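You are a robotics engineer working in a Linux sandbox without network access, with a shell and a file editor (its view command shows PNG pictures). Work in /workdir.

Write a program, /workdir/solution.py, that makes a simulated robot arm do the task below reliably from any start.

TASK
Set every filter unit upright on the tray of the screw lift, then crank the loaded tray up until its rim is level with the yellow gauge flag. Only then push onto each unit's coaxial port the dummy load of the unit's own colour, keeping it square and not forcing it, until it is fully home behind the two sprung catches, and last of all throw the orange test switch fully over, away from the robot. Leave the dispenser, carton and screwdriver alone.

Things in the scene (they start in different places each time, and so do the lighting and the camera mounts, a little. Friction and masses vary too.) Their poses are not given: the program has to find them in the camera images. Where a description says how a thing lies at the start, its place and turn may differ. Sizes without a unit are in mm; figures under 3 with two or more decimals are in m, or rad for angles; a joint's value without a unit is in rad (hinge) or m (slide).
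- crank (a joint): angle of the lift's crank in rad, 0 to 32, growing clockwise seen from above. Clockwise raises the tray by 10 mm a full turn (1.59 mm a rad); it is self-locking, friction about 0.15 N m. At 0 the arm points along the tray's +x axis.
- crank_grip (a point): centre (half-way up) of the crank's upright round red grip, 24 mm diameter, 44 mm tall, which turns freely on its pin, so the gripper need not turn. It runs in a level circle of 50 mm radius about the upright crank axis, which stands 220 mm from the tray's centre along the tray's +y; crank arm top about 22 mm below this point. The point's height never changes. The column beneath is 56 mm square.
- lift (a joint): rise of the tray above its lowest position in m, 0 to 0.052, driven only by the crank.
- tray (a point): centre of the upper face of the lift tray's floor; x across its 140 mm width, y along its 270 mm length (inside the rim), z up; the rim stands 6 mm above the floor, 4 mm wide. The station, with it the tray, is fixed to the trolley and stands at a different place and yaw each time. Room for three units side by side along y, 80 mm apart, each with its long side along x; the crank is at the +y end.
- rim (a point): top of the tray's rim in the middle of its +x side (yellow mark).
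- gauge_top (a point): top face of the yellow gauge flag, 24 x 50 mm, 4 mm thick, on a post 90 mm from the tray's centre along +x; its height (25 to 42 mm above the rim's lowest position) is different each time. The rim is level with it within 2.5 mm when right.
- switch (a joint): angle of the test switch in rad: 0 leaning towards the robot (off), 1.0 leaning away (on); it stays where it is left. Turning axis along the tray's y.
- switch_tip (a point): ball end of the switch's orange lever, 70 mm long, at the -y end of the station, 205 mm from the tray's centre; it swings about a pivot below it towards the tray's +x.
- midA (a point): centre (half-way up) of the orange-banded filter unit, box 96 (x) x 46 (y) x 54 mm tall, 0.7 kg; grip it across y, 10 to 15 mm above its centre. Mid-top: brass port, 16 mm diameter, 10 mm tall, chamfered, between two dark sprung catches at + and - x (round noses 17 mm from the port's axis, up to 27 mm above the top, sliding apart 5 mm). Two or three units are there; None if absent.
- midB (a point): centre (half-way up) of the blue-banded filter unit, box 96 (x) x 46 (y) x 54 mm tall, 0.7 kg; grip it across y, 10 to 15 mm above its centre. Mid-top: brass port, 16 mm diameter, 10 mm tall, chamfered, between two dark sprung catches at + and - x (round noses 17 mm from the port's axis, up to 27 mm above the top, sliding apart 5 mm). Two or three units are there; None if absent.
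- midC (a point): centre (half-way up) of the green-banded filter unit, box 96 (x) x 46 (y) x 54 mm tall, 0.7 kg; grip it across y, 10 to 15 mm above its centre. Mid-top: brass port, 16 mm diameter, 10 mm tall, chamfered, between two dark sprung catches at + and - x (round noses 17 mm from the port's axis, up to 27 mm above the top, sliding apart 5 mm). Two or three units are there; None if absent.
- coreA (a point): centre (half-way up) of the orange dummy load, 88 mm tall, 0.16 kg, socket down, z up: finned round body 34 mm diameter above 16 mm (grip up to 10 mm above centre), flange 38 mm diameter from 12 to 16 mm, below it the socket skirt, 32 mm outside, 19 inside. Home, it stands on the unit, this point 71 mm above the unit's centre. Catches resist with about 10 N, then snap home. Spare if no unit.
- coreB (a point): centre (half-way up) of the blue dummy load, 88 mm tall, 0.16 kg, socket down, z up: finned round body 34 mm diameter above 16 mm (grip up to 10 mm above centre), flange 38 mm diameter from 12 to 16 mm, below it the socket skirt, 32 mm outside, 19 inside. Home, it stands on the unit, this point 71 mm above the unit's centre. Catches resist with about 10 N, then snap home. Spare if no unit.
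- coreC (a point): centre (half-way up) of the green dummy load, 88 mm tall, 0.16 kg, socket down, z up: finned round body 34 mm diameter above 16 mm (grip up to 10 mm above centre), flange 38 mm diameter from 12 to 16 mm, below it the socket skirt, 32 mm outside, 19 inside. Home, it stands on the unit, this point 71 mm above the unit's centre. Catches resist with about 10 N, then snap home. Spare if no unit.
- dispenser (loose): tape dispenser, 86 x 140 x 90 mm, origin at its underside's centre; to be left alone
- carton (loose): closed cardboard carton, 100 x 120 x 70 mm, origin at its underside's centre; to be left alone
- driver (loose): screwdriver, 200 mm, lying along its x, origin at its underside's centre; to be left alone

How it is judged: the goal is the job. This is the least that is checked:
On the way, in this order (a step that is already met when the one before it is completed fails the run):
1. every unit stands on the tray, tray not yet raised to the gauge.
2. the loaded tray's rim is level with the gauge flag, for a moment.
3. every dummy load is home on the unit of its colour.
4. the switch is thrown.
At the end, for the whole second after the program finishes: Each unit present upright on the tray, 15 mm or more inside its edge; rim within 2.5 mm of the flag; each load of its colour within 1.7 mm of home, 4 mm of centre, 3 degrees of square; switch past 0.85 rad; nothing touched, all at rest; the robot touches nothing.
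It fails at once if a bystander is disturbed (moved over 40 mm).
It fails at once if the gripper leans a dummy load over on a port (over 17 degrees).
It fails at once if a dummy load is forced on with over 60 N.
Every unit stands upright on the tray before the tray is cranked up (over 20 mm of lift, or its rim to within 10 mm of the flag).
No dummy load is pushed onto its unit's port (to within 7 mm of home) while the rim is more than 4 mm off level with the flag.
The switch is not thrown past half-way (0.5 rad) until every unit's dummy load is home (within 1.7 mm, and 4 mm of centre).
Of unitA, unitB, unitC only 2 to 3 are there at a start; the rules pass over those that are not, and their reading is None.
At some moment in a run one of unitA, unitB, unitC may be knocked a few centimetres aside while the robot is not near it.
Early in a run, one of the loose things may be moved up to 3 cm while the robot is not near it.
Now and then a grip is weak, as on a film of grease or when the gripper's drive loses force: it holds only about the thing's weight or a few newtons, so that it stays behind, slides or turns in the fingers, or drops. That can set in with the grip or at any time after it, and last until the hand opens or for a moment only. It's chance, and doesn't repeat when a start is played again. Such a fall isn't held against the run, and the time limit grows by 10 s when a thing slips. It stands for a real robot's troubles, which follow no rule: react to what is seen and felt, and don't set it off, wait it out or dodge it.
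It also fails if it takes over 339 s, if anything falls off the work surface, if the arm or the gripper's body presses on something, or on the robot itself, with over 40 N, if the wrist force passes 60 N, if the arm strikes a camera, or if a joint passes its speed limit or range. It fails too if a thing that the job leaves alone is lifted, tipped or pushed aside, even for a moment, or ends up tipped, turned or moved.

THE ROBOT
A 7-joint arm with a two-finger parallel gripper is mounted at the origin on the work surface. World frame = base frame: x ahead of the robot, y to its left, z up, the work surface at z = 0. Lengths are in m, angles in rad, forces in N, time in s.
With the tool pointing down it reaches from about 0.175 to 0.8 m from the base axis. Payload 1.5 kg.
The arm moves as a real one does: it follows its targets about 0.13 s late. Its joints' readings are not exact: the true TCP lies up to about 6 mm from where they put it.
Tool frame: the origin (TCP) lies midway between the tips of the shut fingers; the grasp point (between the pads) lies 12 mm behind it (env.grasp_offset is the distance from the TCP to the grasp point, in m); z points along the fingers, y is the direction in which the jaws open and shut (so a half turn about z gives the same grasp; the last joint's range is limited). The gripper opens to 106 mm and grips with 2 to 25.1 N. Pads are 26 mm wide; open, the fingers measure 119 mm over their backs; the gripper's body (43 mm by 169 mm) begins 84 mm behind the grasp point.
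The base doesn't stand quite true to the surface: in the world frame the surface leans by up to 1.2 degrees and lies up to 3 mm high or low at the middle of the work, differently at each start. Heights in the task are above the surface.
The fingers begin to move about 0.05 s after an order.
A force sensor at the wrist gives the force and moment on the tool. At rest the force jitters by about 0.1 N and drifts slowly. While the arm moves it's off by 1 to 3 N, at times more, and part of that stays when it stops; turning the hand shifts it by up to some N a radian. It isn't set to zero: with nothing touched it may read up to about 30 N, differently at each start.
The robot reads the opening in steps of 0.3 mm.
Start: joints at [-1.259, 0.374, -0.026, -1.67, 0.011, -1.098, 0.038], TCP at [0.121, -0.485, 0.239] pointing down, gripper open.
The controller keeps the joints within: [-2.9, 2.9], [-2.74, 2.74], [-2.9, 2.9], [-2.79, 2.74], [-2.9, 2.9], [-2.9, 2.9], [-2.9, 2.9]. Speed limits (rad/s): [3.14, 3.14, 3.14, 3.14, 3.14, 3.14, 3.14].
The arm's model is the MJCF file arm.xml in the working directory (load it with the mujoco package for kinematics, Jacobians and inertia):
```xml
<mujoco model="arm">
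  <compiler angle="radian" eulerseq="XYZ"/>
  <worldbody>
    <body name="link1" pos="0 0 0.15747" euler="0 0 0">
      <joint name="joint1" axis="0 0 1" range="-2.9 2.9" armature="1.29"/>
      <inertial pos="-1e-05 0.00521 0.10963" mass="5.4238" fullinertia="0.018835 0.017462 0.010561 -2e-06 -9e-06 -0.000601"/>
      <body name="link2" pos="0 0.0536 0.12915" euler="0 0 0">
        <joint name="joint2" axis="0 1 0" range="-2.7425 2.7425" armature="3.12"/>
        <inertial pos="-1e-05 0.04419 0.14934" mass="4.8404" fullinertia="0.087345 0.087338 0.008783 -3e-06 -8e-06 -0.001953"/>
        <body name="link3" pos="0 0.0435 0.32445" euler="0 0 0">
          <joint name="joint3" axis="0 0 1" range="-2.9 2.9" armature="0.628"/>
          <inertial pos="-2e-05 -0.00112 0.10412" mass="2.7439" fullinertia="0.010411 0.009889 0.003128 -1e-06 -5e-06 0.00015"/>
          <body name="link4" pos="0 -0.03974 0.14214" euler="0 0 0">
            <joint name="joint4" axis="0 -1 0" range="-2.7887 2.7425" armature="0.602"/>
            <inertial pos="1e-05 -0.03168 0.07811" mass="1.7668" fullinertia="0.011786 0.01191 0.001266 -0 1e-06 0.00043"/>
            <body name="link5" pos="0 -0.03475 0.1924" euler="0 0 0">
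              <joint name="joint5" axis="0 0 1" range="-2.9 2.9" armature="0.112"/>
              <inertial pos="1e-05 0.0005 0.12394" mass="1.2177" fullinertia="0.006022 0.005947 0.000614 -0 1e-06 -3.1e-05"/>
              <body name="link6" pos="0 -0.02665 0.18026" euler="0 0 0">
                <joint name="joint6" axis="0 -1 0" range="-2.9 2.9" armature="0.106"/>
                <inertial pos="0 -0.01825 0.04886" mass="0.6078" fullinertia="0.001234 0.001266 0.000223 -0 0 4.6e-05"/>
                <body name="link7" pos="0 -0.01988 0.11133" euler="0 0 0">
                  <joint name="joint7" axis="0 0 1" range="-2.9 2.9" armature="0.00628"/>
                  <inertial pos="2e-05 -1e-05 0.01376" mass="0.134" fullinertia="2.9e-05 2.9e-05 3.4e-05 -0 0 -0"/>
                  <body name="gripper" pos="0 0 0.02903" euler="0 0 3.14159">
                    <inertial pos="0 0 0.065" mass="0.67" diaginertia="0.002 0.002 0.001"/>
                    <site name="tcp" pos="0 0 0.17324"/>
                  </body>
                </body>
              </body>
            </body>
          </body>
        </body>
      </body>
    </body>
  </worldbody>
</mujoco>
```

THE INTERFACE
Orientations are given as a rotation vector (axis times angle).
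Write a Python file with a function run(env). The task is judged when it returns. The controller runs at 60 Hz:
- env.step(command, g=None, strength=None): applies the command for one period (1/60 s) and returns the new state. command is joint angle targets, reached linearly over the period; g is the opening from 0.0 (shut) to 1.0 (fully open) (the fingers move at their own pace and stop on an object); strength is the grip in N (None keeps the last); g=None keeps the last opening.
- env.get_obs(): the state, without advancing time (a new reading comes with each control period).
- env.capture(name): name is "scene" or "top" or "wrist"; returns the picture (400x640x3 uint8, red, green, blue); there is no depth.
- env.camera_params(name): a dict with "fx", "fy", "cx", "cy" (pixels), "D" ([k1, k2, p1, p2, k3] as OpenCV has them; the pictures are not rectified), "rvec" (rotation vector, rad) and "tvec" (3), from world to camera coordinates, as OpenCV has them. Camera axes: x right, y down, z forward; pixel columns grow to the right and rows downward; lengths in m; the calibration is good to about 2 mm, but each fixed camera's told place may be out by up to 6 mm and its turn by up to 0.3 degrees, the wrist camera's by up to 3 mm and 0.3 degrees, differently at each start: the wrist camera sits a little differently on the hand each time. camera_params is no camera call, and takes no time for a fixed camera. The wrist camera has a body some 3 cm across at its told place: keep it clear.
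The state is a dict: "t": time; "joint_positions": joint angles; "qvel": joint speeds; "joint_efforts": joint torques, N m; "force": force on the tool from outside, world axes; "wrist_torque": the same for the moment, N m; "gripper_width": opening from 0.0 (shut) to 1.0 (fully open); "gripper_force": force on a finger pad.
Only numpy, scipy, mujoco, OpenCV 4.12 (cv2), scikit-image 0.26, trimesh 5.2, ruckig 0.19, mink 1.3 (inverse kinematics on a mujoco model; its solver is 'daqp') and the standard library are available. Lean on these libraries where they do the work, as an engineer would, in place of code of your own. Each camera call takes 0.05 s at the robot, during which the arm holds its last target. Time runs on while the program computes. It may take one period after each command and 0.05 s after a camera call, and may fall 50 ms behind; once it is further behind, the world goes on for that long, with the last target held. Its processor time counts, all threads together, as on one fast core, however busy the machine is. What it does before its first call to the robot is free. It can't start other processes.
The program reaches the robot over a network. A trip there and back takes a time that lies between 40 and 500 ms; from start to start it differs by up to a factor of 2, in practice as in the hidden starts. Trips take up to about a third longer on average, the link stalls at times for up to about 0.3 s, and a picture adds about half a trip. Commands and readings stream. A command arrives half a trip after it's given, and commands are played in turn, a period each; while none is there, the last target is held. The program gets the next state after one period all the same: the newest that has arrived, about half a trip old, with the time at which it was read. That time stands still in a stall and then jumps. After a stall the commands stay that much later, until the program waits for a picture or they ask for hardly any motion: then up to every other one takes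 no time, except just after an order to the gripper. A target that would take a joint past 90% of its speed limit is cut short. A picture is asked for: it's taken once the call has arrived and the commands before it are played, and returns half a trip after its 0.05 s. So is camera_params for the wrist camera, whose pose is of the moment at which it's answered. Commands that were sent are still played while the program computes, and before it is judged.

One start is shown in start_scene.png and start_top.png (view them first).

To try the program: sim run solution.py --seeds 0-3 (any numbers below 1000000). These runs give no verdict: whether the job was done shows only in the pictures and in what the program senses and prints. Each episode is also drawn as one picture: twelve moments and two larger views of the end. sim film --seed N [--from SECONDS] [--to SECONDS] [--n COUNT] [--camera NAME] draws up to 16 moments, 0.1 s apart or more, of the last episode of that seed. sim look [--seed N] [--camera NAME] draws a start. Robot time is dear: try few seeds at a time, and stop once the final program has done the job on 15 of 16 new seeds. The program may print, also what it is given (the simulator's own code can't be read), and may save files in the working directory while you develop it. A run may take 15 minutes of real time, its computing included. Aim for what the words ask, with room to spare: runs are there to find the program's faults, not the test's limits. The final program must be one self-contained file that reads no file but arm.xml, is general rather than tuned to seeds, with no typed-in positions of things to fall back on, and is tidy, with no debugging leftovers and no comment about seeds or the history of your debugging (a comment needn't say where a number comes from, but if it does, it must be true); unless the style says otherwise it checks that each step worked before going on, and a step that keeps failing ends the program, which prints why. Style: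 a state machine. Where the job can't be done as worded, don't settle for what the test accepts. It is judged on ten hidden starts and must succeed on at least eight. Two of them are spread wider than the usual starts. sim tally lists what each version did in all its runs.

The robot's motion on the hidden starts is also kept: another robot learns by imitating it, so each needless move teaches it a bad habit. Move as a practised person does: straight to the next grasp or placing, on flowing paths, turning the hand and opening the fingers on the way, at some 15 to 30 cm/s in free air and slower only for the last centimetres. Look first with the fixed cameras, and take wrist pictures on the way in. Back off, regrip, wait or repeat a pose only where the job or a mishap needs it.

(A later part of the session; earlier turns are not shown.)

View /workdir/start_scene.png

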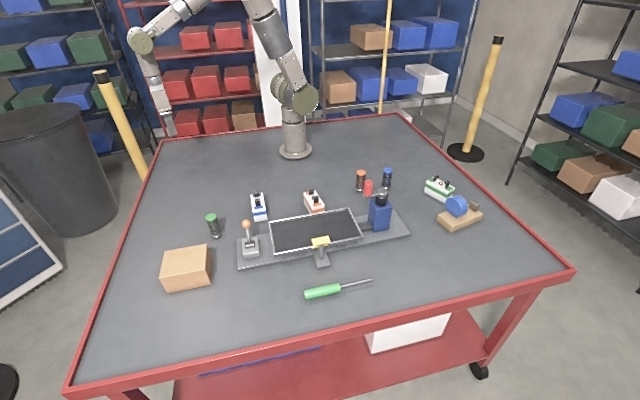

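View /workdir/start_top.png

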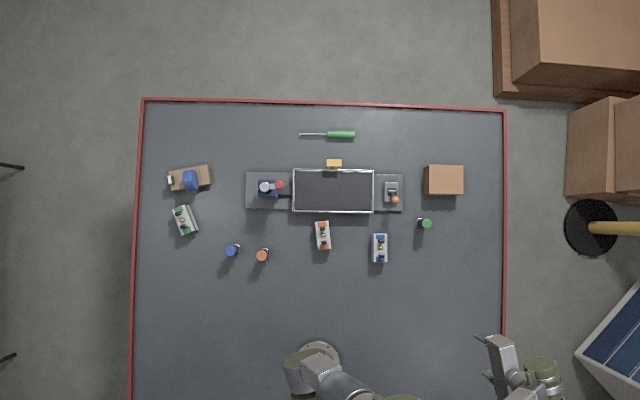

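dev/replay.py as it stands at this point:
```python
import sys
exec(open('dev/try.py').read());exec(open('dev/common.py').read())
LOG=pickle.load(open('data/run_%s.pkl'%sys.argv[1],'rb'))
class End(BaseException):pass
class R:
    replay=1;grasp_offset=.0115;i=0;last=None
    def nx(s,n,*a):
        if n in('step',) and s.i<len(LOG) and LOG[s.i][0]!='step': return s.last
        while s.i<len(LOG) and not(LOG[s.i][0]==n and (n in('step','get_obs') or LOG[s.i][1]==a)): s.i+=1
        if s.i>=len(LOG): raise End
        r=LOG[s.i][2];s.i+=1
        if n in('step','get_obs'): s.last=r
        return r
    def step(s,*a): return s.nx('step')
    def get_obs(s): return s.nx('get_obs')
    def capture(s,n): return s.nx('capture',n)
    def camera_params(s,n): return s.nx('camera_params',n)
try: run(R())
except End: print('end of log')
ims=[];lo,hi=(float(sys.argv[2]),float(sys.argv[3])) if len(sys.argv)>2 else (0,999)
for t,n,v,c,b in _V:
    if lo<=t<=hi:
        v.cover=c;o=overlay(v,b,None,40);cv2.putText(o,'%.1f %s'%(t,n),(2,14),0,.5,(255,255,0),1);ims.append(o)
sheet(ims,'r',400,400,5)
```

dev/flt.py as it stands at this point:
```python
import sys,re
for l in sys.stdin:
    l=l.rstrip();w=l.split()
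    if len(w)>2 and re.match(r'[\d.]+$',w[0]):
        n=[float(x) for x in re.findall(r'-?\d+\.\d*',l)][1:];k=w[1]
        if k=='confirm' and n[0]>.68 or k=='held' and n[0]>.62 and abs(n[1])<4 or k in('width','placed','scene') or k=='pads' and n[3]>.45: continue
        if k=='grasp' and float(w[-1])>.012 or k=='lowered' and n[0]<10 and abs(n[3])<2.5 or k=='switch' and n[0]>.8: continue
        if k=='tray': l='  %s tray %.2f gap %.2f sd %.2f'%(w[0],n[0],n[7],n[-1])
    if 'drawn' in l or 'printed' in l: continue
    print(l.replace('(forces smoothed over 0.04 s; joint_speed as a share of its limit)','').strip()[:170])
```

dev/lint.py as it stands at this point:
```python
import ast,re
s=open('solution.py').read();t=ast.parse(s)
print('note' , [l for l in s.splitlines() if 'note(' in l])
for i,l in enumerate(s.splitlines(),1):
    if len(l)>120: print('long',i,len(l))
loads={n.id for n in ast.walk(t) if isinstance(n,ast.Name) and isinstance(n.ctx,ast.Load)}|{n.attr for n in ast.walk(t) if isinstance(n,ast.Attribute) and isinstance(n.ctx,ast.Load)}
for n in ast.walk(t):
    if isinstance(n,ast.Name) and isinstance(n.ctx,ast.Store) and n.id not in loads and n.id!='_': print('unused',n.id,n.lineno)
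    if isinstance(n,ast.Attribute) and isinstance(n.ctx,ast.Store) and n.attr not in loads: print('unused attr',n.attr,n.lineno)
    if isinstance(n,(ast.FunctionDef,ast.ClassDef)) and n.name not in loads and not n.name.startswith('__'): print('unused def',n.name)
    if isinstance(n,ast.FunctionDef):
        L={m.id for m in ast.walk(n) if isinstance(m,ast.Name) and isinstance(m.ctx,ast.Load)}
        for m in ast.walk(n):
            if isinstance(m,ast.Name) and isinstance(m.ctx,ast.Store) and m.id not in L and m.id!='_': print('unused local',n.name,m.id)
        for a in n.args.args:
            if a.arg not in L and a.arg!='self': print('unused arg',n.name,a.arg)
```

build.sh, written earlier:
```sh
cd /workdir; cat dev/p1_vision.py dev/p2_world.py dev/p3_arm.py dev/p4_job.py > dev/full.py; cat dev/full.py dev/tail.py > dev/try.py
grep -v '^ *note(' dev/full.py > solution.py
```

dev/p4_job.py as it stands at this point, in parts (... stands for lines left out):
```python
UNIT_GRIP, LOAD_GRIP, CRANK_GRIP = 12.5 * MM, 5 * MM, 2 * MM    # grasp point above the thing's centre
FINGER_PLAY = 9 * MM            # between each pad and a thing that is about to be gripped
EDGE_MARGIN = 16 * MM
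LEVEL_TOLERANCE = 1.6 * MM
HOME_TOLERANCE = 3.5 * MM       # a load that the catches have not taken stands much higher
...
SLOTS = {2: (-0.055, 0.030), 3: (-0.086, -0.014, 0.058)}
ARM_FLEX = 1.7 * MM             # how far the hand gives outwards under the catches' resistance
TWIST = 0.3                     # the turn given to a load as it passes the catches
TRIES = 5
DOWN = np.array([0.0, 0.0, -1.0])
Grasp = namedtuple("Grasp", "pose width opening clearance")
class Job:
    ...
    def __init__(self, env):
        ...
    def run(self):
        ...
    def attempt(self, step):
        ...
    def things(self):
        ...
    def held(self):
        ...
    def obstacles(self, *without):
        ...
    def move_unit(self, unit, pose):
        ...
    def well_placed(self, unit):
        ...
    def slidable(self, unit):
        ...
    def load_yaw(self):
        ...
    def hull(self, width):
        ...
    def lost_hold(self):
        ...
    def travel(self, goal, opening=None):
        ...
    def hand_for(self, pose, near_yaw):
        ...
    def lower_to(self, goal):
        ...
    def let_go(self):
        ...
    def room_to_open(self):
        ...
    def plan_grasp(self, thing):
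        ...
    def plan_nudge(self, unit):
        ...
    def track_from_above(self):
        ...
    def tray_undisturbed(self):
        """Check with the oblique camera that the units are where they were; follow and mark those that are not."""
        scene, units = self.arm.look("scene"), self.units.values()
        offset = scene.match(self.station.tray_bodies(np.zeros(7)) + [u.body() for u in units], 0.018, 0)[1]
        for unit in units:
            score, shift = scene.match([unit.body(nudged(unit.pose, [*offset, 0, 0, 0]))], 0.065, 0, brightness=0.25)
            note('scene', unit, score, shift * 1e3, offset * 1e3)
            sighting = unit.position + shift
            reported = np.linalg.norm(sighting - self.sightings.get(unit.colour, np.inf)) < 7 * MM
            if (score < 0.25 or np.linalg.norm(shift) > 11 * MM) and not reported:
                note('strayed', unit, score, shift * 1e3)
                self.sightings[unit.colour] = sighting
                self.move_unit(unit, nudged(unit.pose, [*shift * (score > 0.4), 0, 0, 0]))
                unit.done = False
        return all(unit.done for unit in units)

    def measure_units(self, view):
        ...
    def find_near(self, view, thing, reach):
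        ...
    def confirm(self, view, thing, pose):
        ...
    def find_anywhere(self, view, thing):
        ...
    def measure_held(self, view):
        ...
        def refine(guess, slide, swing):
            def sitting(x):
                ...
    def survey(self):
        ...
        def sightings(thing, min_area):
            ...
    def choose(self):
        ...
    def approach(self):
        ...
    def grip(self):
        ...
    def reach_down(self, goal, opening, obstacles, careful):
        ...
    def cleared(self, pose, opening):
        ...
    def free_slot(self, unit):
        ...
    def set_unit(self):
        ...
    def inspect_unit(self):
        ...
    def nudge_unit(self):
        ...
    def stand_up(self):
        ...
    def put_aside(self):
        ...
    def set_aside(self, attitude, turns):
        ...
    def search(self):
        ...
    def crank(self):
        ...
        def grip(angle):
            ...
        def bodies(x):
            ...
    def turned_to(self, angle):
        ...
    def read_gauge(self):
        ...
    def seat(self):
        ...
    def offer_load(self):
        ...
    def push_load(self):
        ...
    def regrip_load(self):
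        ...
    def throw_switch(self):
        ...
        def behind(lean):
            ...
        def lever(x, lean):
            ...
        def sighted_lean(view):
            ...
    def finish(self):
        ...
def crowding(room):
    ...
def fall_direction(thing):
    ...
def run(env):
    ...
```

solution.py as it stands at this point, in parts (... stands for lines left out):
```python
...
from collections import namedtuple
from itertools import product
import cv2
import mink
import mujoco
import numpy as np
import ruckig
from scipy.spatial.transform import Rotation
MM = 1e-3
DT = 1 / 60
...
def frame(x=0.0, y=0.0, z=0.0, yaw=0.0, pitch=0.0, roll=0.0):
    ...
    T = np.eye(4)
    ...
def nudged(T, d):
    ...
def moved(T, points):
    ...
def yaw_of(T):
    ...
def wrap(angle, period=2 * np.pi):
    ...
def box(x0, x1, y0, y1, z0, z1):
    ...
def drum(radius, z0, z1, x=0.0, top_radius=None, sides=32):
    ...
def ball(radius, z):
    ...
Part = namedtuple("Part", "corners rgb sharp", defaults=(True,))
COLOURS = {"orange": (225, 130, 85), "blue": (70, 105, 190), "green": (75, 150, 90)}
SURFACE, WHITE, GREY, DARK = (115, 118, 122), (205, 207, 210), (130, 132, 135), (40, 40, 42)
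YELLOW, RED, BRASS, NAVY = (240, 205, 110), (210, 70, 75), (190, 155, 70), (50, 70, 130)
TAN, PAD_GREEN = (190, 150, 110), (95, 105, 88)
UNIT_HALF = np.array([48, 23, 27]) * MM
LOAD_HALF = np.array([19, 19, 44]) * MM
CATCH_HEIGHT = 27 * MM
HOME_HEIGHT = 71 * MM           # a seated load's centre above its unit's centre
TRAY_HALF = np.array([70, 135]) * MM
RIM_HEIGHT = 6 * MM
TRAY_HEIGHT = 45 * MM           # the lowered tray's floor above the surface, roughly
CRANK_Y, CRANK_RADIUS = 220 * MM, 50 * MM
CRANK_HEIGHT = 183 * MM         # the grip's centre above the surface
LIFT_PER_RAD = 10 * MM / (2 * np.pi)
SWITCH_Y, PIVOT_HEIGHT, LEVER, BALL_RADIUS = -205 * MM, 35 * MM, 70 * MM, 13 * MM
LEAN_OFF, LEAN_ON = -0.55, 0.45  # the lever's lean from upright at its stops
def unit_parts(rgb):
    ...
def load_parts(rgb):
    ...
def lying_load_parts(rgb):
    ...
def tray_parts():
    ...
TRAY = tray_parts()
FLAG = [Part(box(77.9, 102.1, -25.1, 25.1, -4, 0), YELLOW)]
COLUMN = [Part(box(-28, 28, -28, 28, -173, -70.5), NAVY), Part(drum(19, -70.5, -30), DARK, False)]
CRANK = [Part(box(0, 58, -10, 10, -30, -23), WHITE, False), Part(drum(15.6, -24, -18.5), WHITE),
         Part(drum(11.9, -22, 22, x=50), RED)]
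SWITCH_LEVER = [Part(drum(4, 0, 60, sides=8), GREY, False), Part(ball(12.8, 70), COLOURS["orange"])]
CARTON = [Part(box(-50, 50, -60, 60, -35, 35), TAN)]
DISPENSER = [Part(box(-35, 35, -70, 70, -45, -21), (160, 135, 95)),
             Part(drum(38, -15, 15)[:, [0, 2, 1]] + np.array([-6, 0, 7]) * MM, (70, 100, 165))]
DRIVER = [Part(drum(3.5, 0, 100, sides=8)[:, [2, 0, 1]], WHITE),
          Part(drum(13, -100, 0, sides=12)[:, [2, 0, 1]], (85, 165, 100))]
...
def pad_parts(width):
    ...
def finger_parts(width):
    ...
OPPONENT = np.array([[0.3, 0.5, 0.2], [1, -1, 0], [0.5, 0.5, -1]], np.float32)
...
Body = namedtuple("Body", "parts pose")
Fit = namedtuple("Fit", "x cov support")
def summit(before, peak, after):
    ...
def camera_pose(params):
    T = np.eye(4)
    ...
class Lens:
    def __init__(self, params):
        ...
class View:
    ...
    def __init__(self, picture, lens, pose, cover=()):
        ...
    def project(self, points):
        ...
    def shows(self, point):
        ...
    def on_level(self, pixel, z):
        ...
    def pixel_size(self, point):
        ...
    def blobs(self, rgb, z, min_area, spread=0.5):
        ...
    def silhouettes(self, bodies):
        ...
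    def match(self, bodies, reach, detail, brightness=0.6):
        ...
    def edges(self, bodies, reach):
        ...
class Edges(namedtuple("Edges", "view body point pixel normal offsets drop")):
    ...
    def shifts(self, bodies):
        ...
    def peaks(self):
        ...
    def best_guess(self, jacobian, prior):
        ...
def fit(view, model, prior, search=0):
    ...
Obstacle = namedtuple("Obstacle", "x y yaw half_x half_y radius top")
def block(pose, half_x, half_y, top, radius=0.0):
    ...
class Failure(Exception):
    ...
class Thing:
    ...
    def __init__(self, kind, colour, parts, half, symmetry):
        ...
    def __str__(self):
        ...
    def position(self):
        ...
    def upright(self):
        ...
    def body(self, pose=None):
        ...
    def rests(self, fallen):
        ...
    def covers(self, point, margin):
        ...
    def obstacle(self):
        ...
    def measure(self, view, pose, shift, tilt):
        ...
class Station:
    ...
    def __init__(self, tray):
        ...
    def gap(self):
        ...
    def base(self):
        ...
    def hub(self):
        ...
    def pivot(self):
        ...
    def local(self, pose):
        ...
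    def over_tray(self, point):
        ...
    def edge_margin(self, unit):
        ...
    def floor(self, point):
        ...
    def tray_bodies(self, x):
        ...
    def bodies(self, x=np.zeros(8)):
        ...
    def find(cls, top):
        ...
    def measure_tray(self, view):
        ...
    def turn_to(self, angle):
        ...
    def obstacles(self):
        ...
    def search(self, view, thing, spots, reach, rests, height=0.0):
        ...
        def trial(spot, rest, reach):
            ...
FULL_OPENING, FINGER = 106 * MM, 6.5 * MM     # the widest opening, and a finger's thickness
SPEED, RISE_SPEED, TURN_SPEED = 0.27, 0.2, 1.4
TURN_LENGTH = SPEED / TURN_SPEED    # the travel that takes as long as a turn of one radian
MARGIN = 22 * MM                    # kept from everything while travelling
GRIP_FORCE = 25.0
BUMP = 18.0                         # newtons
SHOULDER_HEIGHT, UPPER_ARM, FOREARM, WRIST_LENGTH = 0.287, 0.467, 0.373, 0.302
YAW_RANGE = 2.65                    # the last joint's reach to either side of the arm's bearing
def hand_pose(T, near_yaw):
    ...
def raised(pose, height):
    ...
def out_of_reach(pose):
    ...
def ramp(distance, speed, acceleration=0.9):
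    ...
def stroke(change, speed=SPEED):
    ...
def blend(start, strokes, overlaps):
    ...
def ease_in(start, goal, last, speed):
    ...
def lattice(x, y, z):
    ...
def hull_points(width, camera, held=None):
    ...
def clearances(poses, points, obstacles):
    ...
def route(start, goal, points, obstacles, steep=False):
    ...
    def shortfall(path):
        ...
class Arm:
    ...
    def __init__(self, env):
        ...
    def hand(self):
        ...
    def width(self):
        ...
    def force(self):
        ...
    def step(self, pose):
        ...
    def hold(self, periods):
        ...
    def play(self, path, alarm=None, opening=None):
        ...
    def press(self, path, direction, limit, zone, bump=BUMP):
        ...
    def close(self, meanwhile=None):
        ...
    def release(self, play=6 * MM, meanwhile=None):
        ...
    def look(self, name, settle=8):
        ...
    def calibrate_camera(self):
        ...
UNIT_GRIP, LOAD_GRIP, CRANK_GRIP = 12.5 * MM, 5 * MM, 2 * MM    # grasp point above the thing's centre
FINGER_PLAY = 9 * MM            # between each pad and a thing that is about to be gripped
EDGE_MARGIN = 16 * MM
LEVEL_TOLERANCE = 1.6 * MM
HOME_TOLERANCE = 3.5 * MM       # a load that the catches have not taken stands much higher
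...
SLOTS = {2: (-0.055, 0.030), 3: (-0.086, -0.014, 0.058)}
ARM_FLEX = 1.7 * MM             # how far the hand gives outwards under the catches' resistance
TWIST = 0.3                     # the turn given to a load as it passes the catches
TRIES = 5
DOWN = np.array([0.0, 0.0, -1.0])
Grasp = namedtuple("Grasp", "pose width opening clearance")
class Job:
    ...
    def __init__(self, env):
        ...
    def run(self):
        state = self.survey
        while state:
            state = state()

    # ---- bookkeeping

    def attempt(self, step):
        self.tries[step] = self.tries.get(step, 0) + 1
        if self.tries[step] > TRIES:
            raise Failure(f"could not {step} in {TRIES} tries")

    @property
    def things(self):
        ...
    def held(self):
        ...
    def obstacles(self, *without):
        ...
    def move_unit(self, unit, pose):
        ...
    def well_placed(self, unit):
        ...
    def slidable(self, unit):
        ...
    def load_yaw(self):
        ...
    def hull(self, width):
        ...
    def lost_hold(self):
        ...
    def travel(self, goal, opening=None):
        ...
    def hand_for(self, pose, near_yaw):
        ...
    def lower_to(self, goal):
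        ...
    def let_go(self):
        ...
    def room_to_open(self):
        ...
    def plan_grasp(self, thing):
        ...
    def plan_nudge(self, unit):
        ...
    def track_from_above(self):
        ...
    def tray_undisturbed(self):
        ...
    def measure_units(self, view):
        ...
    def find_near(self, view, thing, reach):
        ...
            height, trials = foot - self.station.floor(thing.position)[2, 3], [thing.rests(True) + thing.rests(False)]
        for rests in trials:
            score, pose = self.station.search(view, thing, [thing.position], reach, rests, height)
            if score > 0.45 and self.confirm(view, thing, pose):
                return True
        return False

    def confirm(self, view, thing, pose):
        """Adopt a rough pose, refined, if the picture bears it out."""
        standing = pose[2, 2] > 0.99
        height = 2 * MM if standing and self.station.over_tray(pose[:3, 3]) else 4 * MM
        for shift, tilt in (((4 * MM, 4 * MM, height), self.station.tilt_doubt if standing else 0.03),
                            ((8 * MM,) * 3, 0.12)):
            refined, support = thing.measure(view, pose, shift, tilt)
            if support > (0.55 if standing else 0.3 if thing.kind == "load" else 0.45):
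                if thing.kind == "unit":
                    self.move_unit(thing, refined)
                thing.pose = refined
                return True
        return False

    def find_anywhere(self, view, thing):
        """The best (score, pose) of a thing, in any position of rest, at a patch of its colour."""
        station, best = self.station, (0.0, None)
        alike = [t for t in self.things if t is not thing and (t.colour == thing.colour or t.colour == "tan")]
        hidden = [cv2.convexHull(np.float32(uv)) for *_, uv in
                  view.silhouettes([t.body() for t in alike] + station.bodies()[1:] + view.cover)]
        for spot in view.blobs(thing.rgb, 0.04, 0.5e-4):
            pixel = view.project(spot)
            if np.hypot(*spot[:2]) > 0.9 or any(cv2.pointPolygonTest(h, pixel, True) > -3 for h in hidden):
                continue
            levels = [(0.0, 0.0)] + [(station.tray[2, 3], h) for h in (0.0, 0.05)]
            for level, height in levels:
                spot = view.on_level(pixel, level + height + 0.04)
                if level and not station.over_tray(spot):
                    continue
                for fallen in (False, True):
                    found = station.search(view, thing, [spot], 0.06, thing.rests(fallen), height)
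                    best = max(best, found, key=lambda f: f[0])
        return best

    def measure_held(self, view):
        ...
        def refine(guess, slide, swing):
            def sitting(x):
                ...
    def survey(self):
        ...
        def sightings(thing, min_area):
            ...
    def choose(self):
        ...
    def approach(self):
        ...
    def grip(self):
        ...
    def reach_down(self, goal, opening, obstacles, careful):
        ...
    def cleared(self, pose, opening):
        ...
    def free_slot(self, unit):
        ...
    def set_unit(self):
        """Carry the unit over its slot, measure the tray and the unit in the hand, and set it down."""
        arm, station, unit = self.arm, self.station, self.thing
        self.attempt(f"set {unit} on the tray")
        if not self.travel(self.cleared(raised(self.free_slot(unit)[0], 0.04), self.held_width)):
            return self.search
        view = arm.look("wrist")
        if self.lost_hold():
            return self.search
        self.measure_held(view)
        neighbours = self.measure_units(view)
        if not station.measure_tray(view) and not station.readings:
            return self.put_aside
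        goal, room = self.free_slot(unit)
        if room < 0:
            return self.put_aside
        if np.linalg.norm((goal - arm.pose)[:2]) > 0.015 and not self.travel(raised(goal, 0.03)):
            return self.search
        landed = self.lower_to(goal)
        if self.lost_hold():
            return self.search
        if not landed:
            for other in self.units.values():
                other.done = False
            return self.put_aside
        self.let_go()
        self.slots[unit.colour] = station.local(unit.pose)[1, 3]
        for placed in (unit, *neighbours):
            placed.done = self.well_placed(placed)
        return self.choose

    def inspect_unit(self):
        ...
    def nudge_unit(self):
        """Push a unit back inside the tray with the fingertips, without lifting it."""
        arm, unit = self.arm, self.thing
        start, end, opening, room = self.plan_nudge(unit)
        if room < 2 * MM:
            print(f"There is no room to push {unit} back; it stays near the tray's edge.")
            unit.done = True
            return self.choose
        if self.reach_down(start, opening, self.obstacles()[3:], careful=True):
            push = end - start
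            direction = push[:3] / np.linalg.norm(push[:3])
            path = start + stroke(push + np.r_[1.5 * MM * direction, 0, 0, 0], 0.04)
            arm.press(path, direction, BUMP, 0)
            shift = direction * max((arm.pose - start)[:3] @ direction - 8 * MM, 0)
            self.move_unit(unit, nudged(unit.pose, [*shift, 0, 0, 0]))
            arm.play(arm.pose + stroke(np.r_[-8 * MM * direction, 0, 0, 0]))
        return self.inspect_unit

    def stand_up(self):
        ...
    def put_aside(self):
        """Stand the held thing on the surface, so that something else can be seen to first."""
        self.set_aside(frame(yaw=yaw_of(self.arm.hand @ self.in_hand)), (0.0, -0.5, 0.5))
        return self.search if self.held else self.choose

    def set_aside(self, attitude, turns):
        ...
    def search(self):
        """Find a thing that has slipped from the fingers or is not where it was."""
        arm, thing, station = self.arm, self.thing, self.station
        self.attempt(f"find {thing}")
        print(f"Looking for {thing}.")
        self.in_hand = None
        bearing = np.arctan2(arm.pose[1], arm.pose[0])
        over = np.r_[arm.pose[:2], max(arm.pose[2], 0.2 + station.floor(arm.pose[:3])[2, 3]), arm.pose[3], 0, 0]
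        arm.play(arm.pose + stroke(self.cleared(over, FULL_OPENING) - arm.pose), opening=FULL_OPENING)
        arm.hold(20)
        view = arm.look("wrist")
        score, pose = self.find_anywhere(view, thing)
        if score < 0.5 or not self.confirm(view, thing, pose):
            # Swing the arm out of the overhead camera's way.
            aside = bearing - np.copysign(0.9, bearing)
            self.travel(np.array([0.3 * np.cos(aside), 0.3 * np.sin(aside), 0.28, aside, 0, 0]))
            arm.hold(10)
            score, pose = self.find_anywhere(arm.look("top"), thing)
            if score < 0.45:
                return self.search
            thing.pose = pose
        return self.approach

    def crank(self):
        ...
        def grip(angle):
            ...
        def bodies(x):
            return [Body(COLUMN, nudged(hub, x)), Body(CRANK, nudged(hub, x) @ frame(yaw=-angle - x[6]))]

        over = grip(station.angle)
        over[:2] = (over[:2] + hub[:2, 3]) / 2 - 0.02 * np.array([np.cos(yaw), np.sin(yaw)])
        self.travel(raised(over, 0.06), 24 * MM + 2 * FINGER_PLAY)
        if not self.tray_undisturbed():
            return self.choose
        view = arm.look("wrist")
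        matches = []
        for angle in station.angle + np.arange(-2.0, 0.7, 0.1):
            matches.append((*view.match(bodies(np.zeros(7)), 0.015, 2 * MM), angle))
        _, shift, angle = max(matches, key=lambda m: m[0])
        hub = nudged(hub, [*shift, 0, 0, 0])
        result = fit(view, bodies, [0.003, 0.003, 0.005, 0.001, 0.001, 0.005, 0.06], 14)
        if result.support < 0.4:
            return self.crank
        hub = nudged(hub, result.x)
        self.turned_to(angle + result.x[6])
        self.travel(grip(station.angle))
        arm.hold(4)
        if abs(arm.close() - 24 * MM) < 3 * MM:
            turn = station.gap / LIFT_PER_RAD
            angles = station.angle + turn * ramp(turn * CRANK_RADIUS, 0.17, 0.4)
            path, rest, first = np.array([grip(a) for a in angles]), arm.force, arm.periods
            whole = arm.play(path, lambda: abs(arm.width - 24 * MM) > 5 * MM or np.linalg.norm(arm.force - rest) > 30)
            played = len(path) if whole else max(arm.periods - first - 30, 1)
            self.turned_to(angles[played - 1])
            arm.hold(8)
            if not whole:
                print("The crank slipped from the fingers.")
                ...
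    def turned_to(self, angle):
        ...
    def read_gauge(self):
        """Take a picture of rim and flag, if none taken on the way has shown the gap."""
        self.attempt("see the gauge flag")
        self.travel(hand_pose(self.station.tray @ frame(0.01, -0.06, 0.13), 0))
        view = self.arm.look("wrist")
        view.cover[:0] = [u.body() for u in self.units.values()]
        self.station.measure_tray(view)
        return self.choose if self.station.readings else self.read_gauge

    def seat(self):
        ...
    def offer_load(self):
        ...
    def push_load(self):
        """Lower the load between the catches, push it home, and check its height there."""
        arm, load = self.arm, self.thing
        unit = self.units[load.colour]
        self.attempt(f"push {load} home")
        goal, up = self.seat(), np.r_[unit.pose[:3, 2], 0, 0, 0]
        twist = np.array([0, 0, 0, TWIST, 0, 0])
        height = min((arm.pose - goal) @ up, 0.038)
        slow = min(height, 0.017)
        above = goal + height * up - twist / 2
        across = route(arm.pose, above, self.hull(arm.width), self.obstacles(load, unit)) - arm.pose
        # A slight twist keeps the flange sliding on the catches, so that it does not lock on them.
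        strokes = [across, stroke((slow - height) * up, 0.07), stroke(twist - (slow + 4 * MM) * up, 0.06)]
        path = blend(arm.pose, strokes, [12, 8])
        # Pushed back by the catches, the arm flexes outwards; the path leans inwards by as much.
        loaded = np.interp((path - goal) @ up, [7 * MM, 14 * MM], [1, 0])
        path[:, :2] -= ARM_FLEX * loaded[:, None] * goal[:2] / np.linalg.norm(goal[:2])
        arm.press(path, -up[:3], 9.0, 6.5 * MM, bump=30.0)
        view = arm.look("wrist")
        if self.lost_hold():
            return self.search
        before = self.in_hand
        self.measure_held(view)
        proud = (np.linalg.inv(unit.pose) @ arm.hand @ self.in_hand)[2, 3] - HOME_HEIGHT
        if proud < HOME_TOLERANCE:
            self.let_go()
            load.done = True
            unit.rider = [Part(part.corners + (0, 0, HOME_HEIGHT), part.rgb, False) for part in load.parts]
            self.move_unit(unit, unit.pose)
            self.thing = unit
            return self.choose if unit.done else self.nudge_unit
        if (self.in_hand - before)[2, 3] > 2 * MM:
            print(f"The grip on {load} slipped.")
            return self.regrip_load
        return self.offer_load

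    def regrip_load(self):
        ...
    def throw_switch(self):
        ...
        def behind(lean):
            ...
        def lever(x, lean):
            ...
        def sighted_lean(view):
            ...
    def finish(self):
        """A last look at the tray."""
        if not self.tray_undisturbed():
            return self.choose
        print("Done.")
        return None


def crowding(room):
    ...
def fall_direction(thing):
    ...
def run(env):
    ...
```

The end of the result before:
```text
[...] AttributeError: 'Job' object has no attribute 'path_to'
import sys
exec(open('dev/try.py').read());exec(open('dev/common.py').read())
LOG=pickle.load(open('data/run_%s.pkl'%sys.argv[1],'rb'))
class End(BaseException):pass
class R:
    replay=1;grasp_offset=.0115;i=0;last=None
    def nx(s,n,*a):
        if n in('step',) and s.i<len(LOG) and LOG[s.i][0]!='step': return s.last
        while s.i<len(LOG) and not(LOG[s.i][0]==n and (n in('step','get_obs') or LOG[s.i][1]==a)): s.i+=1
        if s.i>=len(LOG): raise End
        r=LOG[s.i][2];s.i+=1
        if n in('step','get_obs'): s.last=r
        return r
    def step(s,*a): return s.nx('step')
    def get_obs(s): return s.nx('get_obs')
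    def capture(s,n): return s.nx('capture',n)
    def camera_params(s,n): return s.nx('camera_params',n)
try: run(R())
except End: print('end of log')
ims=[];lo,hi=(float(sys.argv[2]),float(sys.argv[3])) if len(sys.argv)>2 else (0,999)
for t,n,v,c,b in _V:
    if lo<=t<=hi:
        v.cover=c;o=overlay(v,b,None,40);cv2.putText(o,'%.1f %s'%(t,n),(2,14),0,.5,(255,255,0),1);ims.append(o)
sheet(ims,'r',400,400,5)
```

```bash
cd /workdir && python dev/replay.py 06758138 0 1 | python dev/flt.py | tail -50; sim --help 2>&1 | head -30
```

```text
0.0 pads [ 0.17 -0.45  0.65] 0.426
7.3 tray 0.98 gap 39.14 sd 0.47
8.3 press 3.721 3.741
13.6 confirm the orange unit 0.617 [ 2.56 -0.06  0.6 ] [  3.52 -85.06  26.33  -4.44   0.52   1.44]
13.6 tray 1.00 gap 40.51 sd 0.36
14.7 press 3.960 3.642
20.1 confirm the green unit 0.475 [2.53 0.59 1.03] [  2.87 -13.9   26.69  -1.86   0.97   0.52]
20.1 confirm the green unit 0.538 [2.17 0.9  0.81] [  2.54 -13.56  26.47  -3.28   8.63  14.63]
20.1 confirm the green unit 0.476 [2.54 0.62 1.11] [  2.89 -13.87  26.77  -1.41   0.99   0.66]
20.1 confirm the green unit 0.515 [2.26 0.82 0.87] [  2.62 -13.64  26.53  -4.5    8.74  10.82]
20.1 tray 0.99 gap 41.02 sd 0.56
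21.2 press 3.637 4.394
23.4 crank 0.573 0.027 [-0.03  0.21 -5.47]
32.9 cranked True 40.159
39.2 held 0.569 [  -0.89   -0.39   -5.08 1502.82    4.6     4.14]
39.2 tray 1.00 gap 0.34 sd 0.42
41.5 press 9.257 3.429
41.9 held 0.372 [  -1.04   -0.2    -4.84 1502.74    4.65    3.84]
41.9 pushed [-0.83 -0.01 -0.51] proud -0.274
45.4 strayed the green unit 0.450 [-24.62  25.5   -0.  ]
48.0 held 0.508 [  -0.88   -0.58   -5.93 1503.5     5.48    4.49]
50.4 press 9.350 2.830
50.7 held 0.385 [  -1.     -0.46   -6.03 1503.57    7.77    6.61]
50.7 pushed [-1.13 -0.44 -1.11] proud -1.230
51.1 nudge [ 0.5   0.02  0.11  0.07 -0.09 -0.01] [ 0.53  0.02  0.11  0.07 -0.09 -0.01] 15.684634
55.6 press 3.062 0.840
64.1 held 0.574 [   0.27   -0.28   -5.87 1503.3     2.54    1.25]
66.4 press 9.466 5.884
67.1 held 0.465 [  -0.45   -0.15   -6.83 1503.28    4.71    3.51]
67.1 pushed [-0.41  0.37  1.86] proud 0.891
71.7 press 6.764 9.069
72.8 lever 1.000 0.449
Done.
usage: sim [-h] {run,look,film,tally} ...

positional arguments:
  {run,look,film,tally}

options:
  -h, --help            show this help message and exit
```

```bash
cd /workdir && python dev/replay.py 06758138 13 21 >/dev/null; for k in 06684124 01966361 06095766 03020539 06823136 03611806 00237089 06758138 04297344; do python dev/replay.py $k 0 1 2>&1 | grep -E "confirm" | awk '{printf "%s ", $6}'; echo; done; python dev/replay.py 06758138 20 21 >/dev/null
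```

View /workdir/pics/r.png

```text
0.846 0.884 0.971 0.990 0.990 0.964 0.827 0.978 0.803 0.865 0.955 0.864 0.869 0.867 0.692 0.956 0.954 0.933 0.948 0.933 0.707 0.950 0.953 0.642 0.855 
0.930 0.946 0.747 0.946 0.854 0.934 0.932 0.751 0.955 0.918 0.916 
0.891 0.915 0.911 0.916 0.861 0.910 0.842 0.731 0.866 0.457 0.508 0.618 0.492 0.596 
0.859 0.915 0.684 0.901 0.823 0.716 0.994 0.908 0.806 0.986 0.945 0.944 0.957 0.964 0.867 0.838 0.851 0.959 
0.873 0.924 0.833 0.899 0.670 0.865 0.917 0.807 0.969 0.819 0.949 0.954 0.753 
0.897 0.919 0.921 0.905 0.904 0.796 0.890 0.990 0.907 0.988 0.857 0.988 0.946 0.826 0.865 0.958 0.860 0.973 0.920 0.861 0.955 0.928 
0.968 0.916 0.765 0.922 0.810 0.769 0.948 0.740 0.948 0.952 0.868 0.715 0.119 0.125 0.114 0.132 0.689 0.922 0.902 0.935 0.343 0.863 
0.853 0.886 0.617 0.872 0.798 0.475 0.538 0.476 0.515 0.980 0.726 0.875 0.806 0.912 0.750 0.688 0.852 0.984 0.949 0.929 0.787 
0.961 0.988 0.987 0.898 0.935 0.962 0.880 0.834 0.941 0.955 0.935 0.955 0.976 0.825
```

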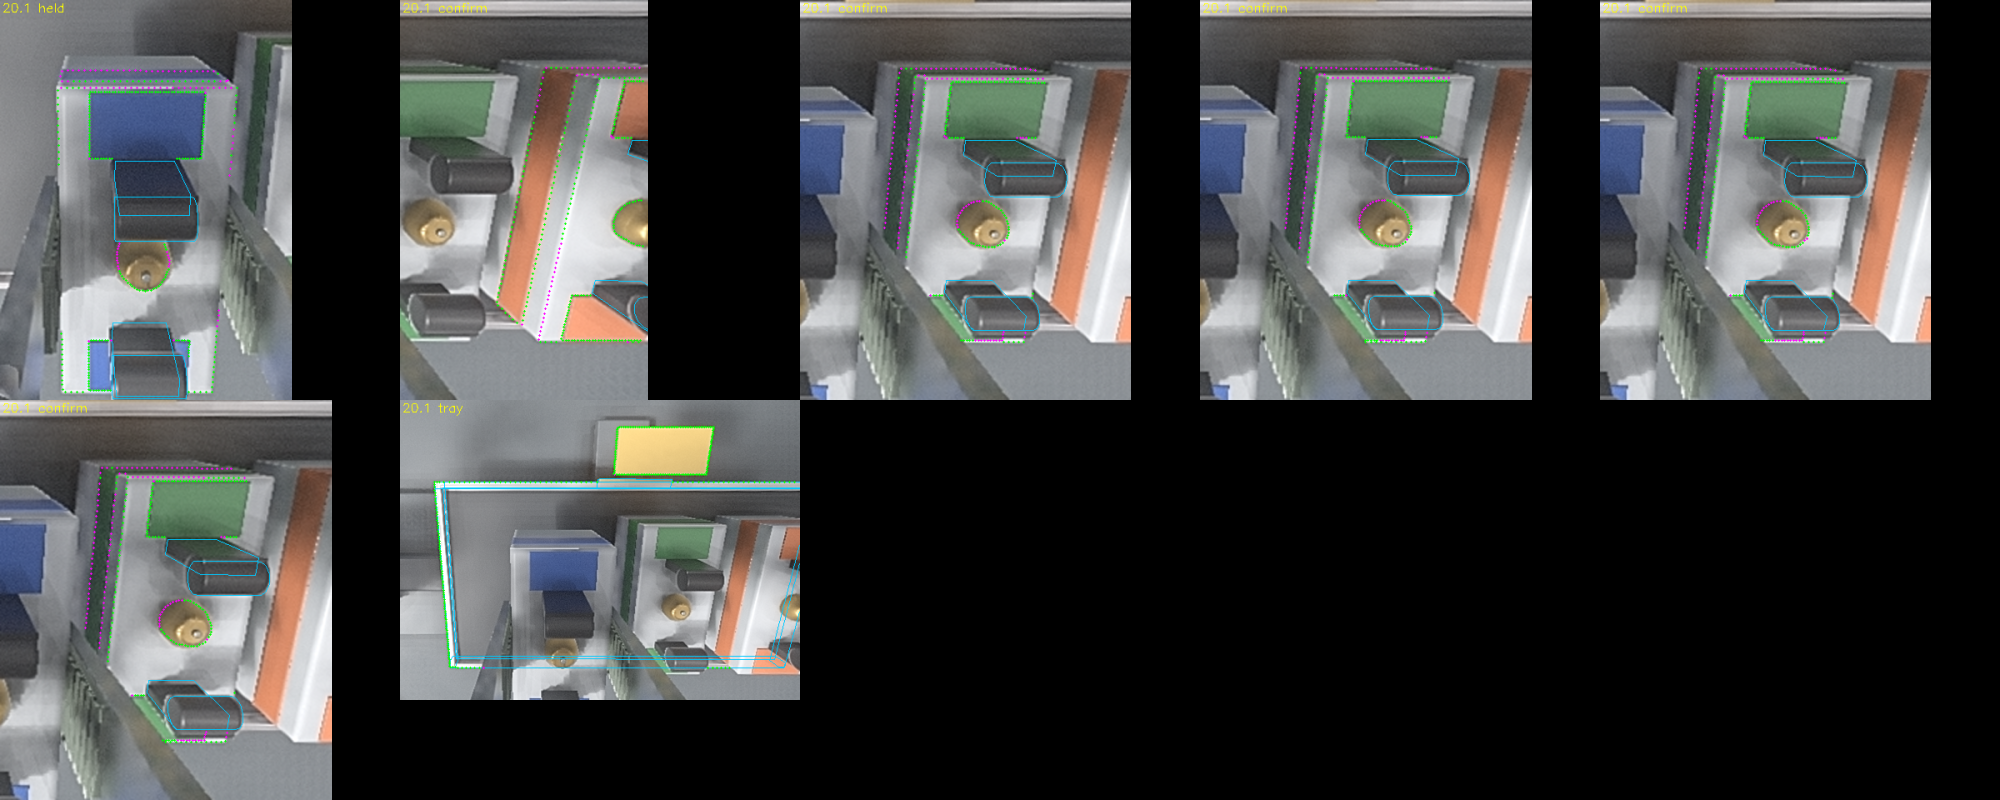

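```bash
cd /workdir && cat > dev/e10.py <<'EOF'
exec(open('dev/ed.py').read())
rep('p4_job.py','    def confirm(self','    def find_anywhere','''    def confirm(self, view, thing, rough):
        """Adopt a rough pose, refined, if the picture bears it out."""
        standing = rough[2, 2] > 0.99
        height = 2 * MM if standing and self.station.over_tray(rough[:3, 3]) else 4 * MM
        tilt = self.station.tilt_doubt if standing else 0.03
        pose, support = thing.measure(view, rough, (4 * MM, 4 * MM, height), tilt)
        if support < 0.6:
            # It may be leaning on something.
            leaning = thing.measure(view, rough, (8 * MM,) * 3, 0.12)
            if leaning[1] > support + 0.1:
                pose, support = leaning
        note('confirm', thing, support, (pose[:3, 3] - thing.position) * 1e3, hand_pose(self.station.local(pose), 0) * 1e3, view=(view, [thing.body(pose)]))
        if support < (0.3 if thing.kind == "load" and not standing else 0.45):
            return False
        if thing.kind == "unit":
            self.move_unit(thing, pose)
        thing.pose = pose
        return True

''')
EOF
python dev/e10.py; sh dev/build.sh; python dev/lint.py; grep -n "def find_anywhere" solution.py; for k in 06095766 00237089 06758138; do python dev/replay.py $k 0 1 2>&1 | python dev/flt.py | grep -E "confirm|Error|Done|Stop|end|stray"; echo; done
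```

```text
note []
unused attr target_position 604
unused attr max_velocity 605
unused attr max_acceleration 605
unused attr max_jerk 605
1077:    def find_anywhere(self, view, thing):
43.6 strayed the blue unit 0.561 [-4.95 27.29 -0.  ]
43.6 strayed the green unit 0.607 [-14.83  35.26  -0.  ]
46.7 confirm the green load 0.457 [   4.89 -186.83  -25.51] [-153.02  158.29  -62.5  1157.96 1513.76 3082.33]
48.1 confirm the green load 0.508 [-0.4   0.26  3.38] [ -153.35   158.57   -59.12 -1763.82  1556.78   139.95]
49.6 confirm the green load 0.618 [ 0.94 -0.9  -1.19] [ -152.45   157.64   -60.32 -2485.75  1560.01  -587.6 ]
50.9 confirm the green load 0.492 [-0.97  0.4   2.51] [-153.36  158.07  -57.79  569.77 1567.52 2465.96]
52.4 confirm the green load 0.596 [ 0.76 -0.59 -1.4 ] [ -152.64   157.46   -59.21  2432.58  1566.51 -1965.25]
Stopped: could not pick up the green load in 5 tries.

29.7 confirm the green unit 0.119 [-20.77 -29.82   1.78] [ -16.63  -82.66   26.59 3140.63   -0.24   -0.03]
29.7 confirm the green unit 0.114 [-20.77 -29.8    1.75] [-16.63 -82.65  26.57  -1.37   0.03  -0.02]
Stopped: could not pick up the green unit in 5 tries.

13.6 confirm the orange unit 0.617 [ 2.56 -0.06  0.6 ] [  3.52 -85.06  26.33  -4.44   0.52   1.44]
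20.1 confirm the green unit 0.475 [2.53 0.59 1.03] [  2.87 -13.9   26.69  -1.86   0.97   0.52]
45.4 strayed the green unit 0.450 [-24.81  25.54   0.  ]
Done.
```

```bash
cd /workdir && cat > dev/e11.py <<'EOF'
exec(open('dev/ed.py').read())
sub('p4_job.py',
 ("    def attempt(self, step):",'''    def report(self, message):
        print(f"{self.arm.state['t']:5.1f} s: {message}")

    def attempt(self, step):'''),
 ("                note('strayed', unit, score, shift * 1e3)\n","                note('strayed', unit, score, shift * 1e3)\n                self.report(f\"{unit} seems to have been knocked aside\")\n"),
 ("""print(f"There is no room to push {unit} back; it stays near the tray's edge.")""","""self.report(f"there is no room to push {unit} back; it stays near the tray's edge")"""),
 ("""        if self.reach_down(start, opening, self.obs""","""        self.report(f"pushing {unit} back from {self.station.edge_margin(unit) / MM:.0f} mm inside the tray's edge")
        if self.reach_down(start, opening, self.obs"""),
 ("""print(f"Looking for {thing}.")""","""self.report(f"looking for {thing}")"""),
 ("""print("The crank slipped from the fingers.")""","""self.report("the crank slipped from the fingers")"""),
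 ("""print(f"The grip on {load} slipped.")""","""self.report(f"the grip on {load} slipped")"""),
 ("""            station.measure_tray(view)
            if abs(station.gap) > LEVEL""","""            station.measure_tray(view)
            self.report(f"the flag stands {station.gap / MM:+.1f} mm above the rim")
            if abs(station.gap) > LEVEL"""),
 ("""        if proud < HOME_TOLERANCE:
""","""        self.report(f"{load} stands {proud / MM:+.1f} mm above home")
        if proud < HOME_TOLERANCE:
"""),
 ("""        self.set_aside(frame(yaw=yaw_of(self.arm.hand""","""        self.report(f"putting {self.thing} aside")
        self.set_aside(frame(yaw=yaw_of(self.arm.hand"""),
 ("""        print("Done.")
""","""        margin = min(self.station.edge_margin(unit) for unit in self.units.values())
        self.report(f"done; the switch is over and the units stand {margin / MM:.0f} mm or more inside the tray's edge")
"""))
EOF
python dev/e11.py; sh dev/build.sh; python dev/lint.py; sim run solution.py --seeds 100-103
```

```text
note []
unused attr target_position 604
unused attr max_velocity 605
unused attr max_acceleration 605
unused attr max_jerk 605
seed 100: ran (73.13 s, 1.12 s of it while the program computed)
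  peaks (forces smoothed over 0.04 s; joint_speed as a share of its limit): {'wrist_N': 10.81, 'joint_speed': 0.5}
  printed:
     44.3 s: the flag stands +0.0 mm above the rim
     47.2 s: the orange load stands -1.9 mm above home
     56.0 s: the blue load stands -2.5 mm above home
     65.6 s: the green load stands -2.1 mm above home
     71.6 s: done; the switch is over and the units stand 17 mm or more inside the tray's edge
seed 101: ran (42.47 s, 0.98 s of it while the program computed)
  peaks (forces smoothed over 0.04 s; joint_speed as a share of its limit): {'wrist_N': 32.52, 'joint_speed': 0.29}
  printed:
      8.4 s: putting the blue unit aside
     15.8 s: putting the blue unit aside
     23.4 s: putting the blue unit aside
     31.0 s: putting the blue unit aside
     38.5 s: putting the blue unit aside
    Stopped: could not pick up the blue unit in 5 tries.
seed 102: ran (69.8 s, 1.42 s of it while the program computed)
  peaks (forces smoothed over 0.04 s; joint_speed as a share of its limit): {'wrist_N': 11.52, 'joint_speed': 0.42}
  printed:
     40.7 s: the flag stands +0.3 mm above the rim
     43.6 s: the blue load stands -1.9 mm above home
     53.4 s: the green load stands -2.3 mm above home
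     62.4 s: the orange load stands -0.7 mm above home
     68.3 s: done; the switch is over and the units stand 20 mm or more inside the tray's edge
seed 103: ran (39.53 s, 0.83 s of it while the program computed)
  peaks (forces smoothed over 0.04 s; joint_speed as a share of its limit): {'wrist_N': 10.21, 'joint_speed': 0.27}
  printed:
      7.1 s: putting the orange unit aside
     14.1 s: putting the orange unit aside
     21.4 s: putting the orange unit aside
     28.4 s: putting the orange unit aside
     35.3 s: putting the orange unit aside
    Stopped: could not pick up the orange unit in 5 tries.
seed 100 drawn, picture: /workdir/pics/film_33_100.png
seed 101 drawn, picture: /workdir/pics/film_33_101.png
seed 102 drawn, picture: /workdir/pics/film_33_102.png
seed 103 drawn, picture: /workdir/pics/film_33_103.png
4 run
```

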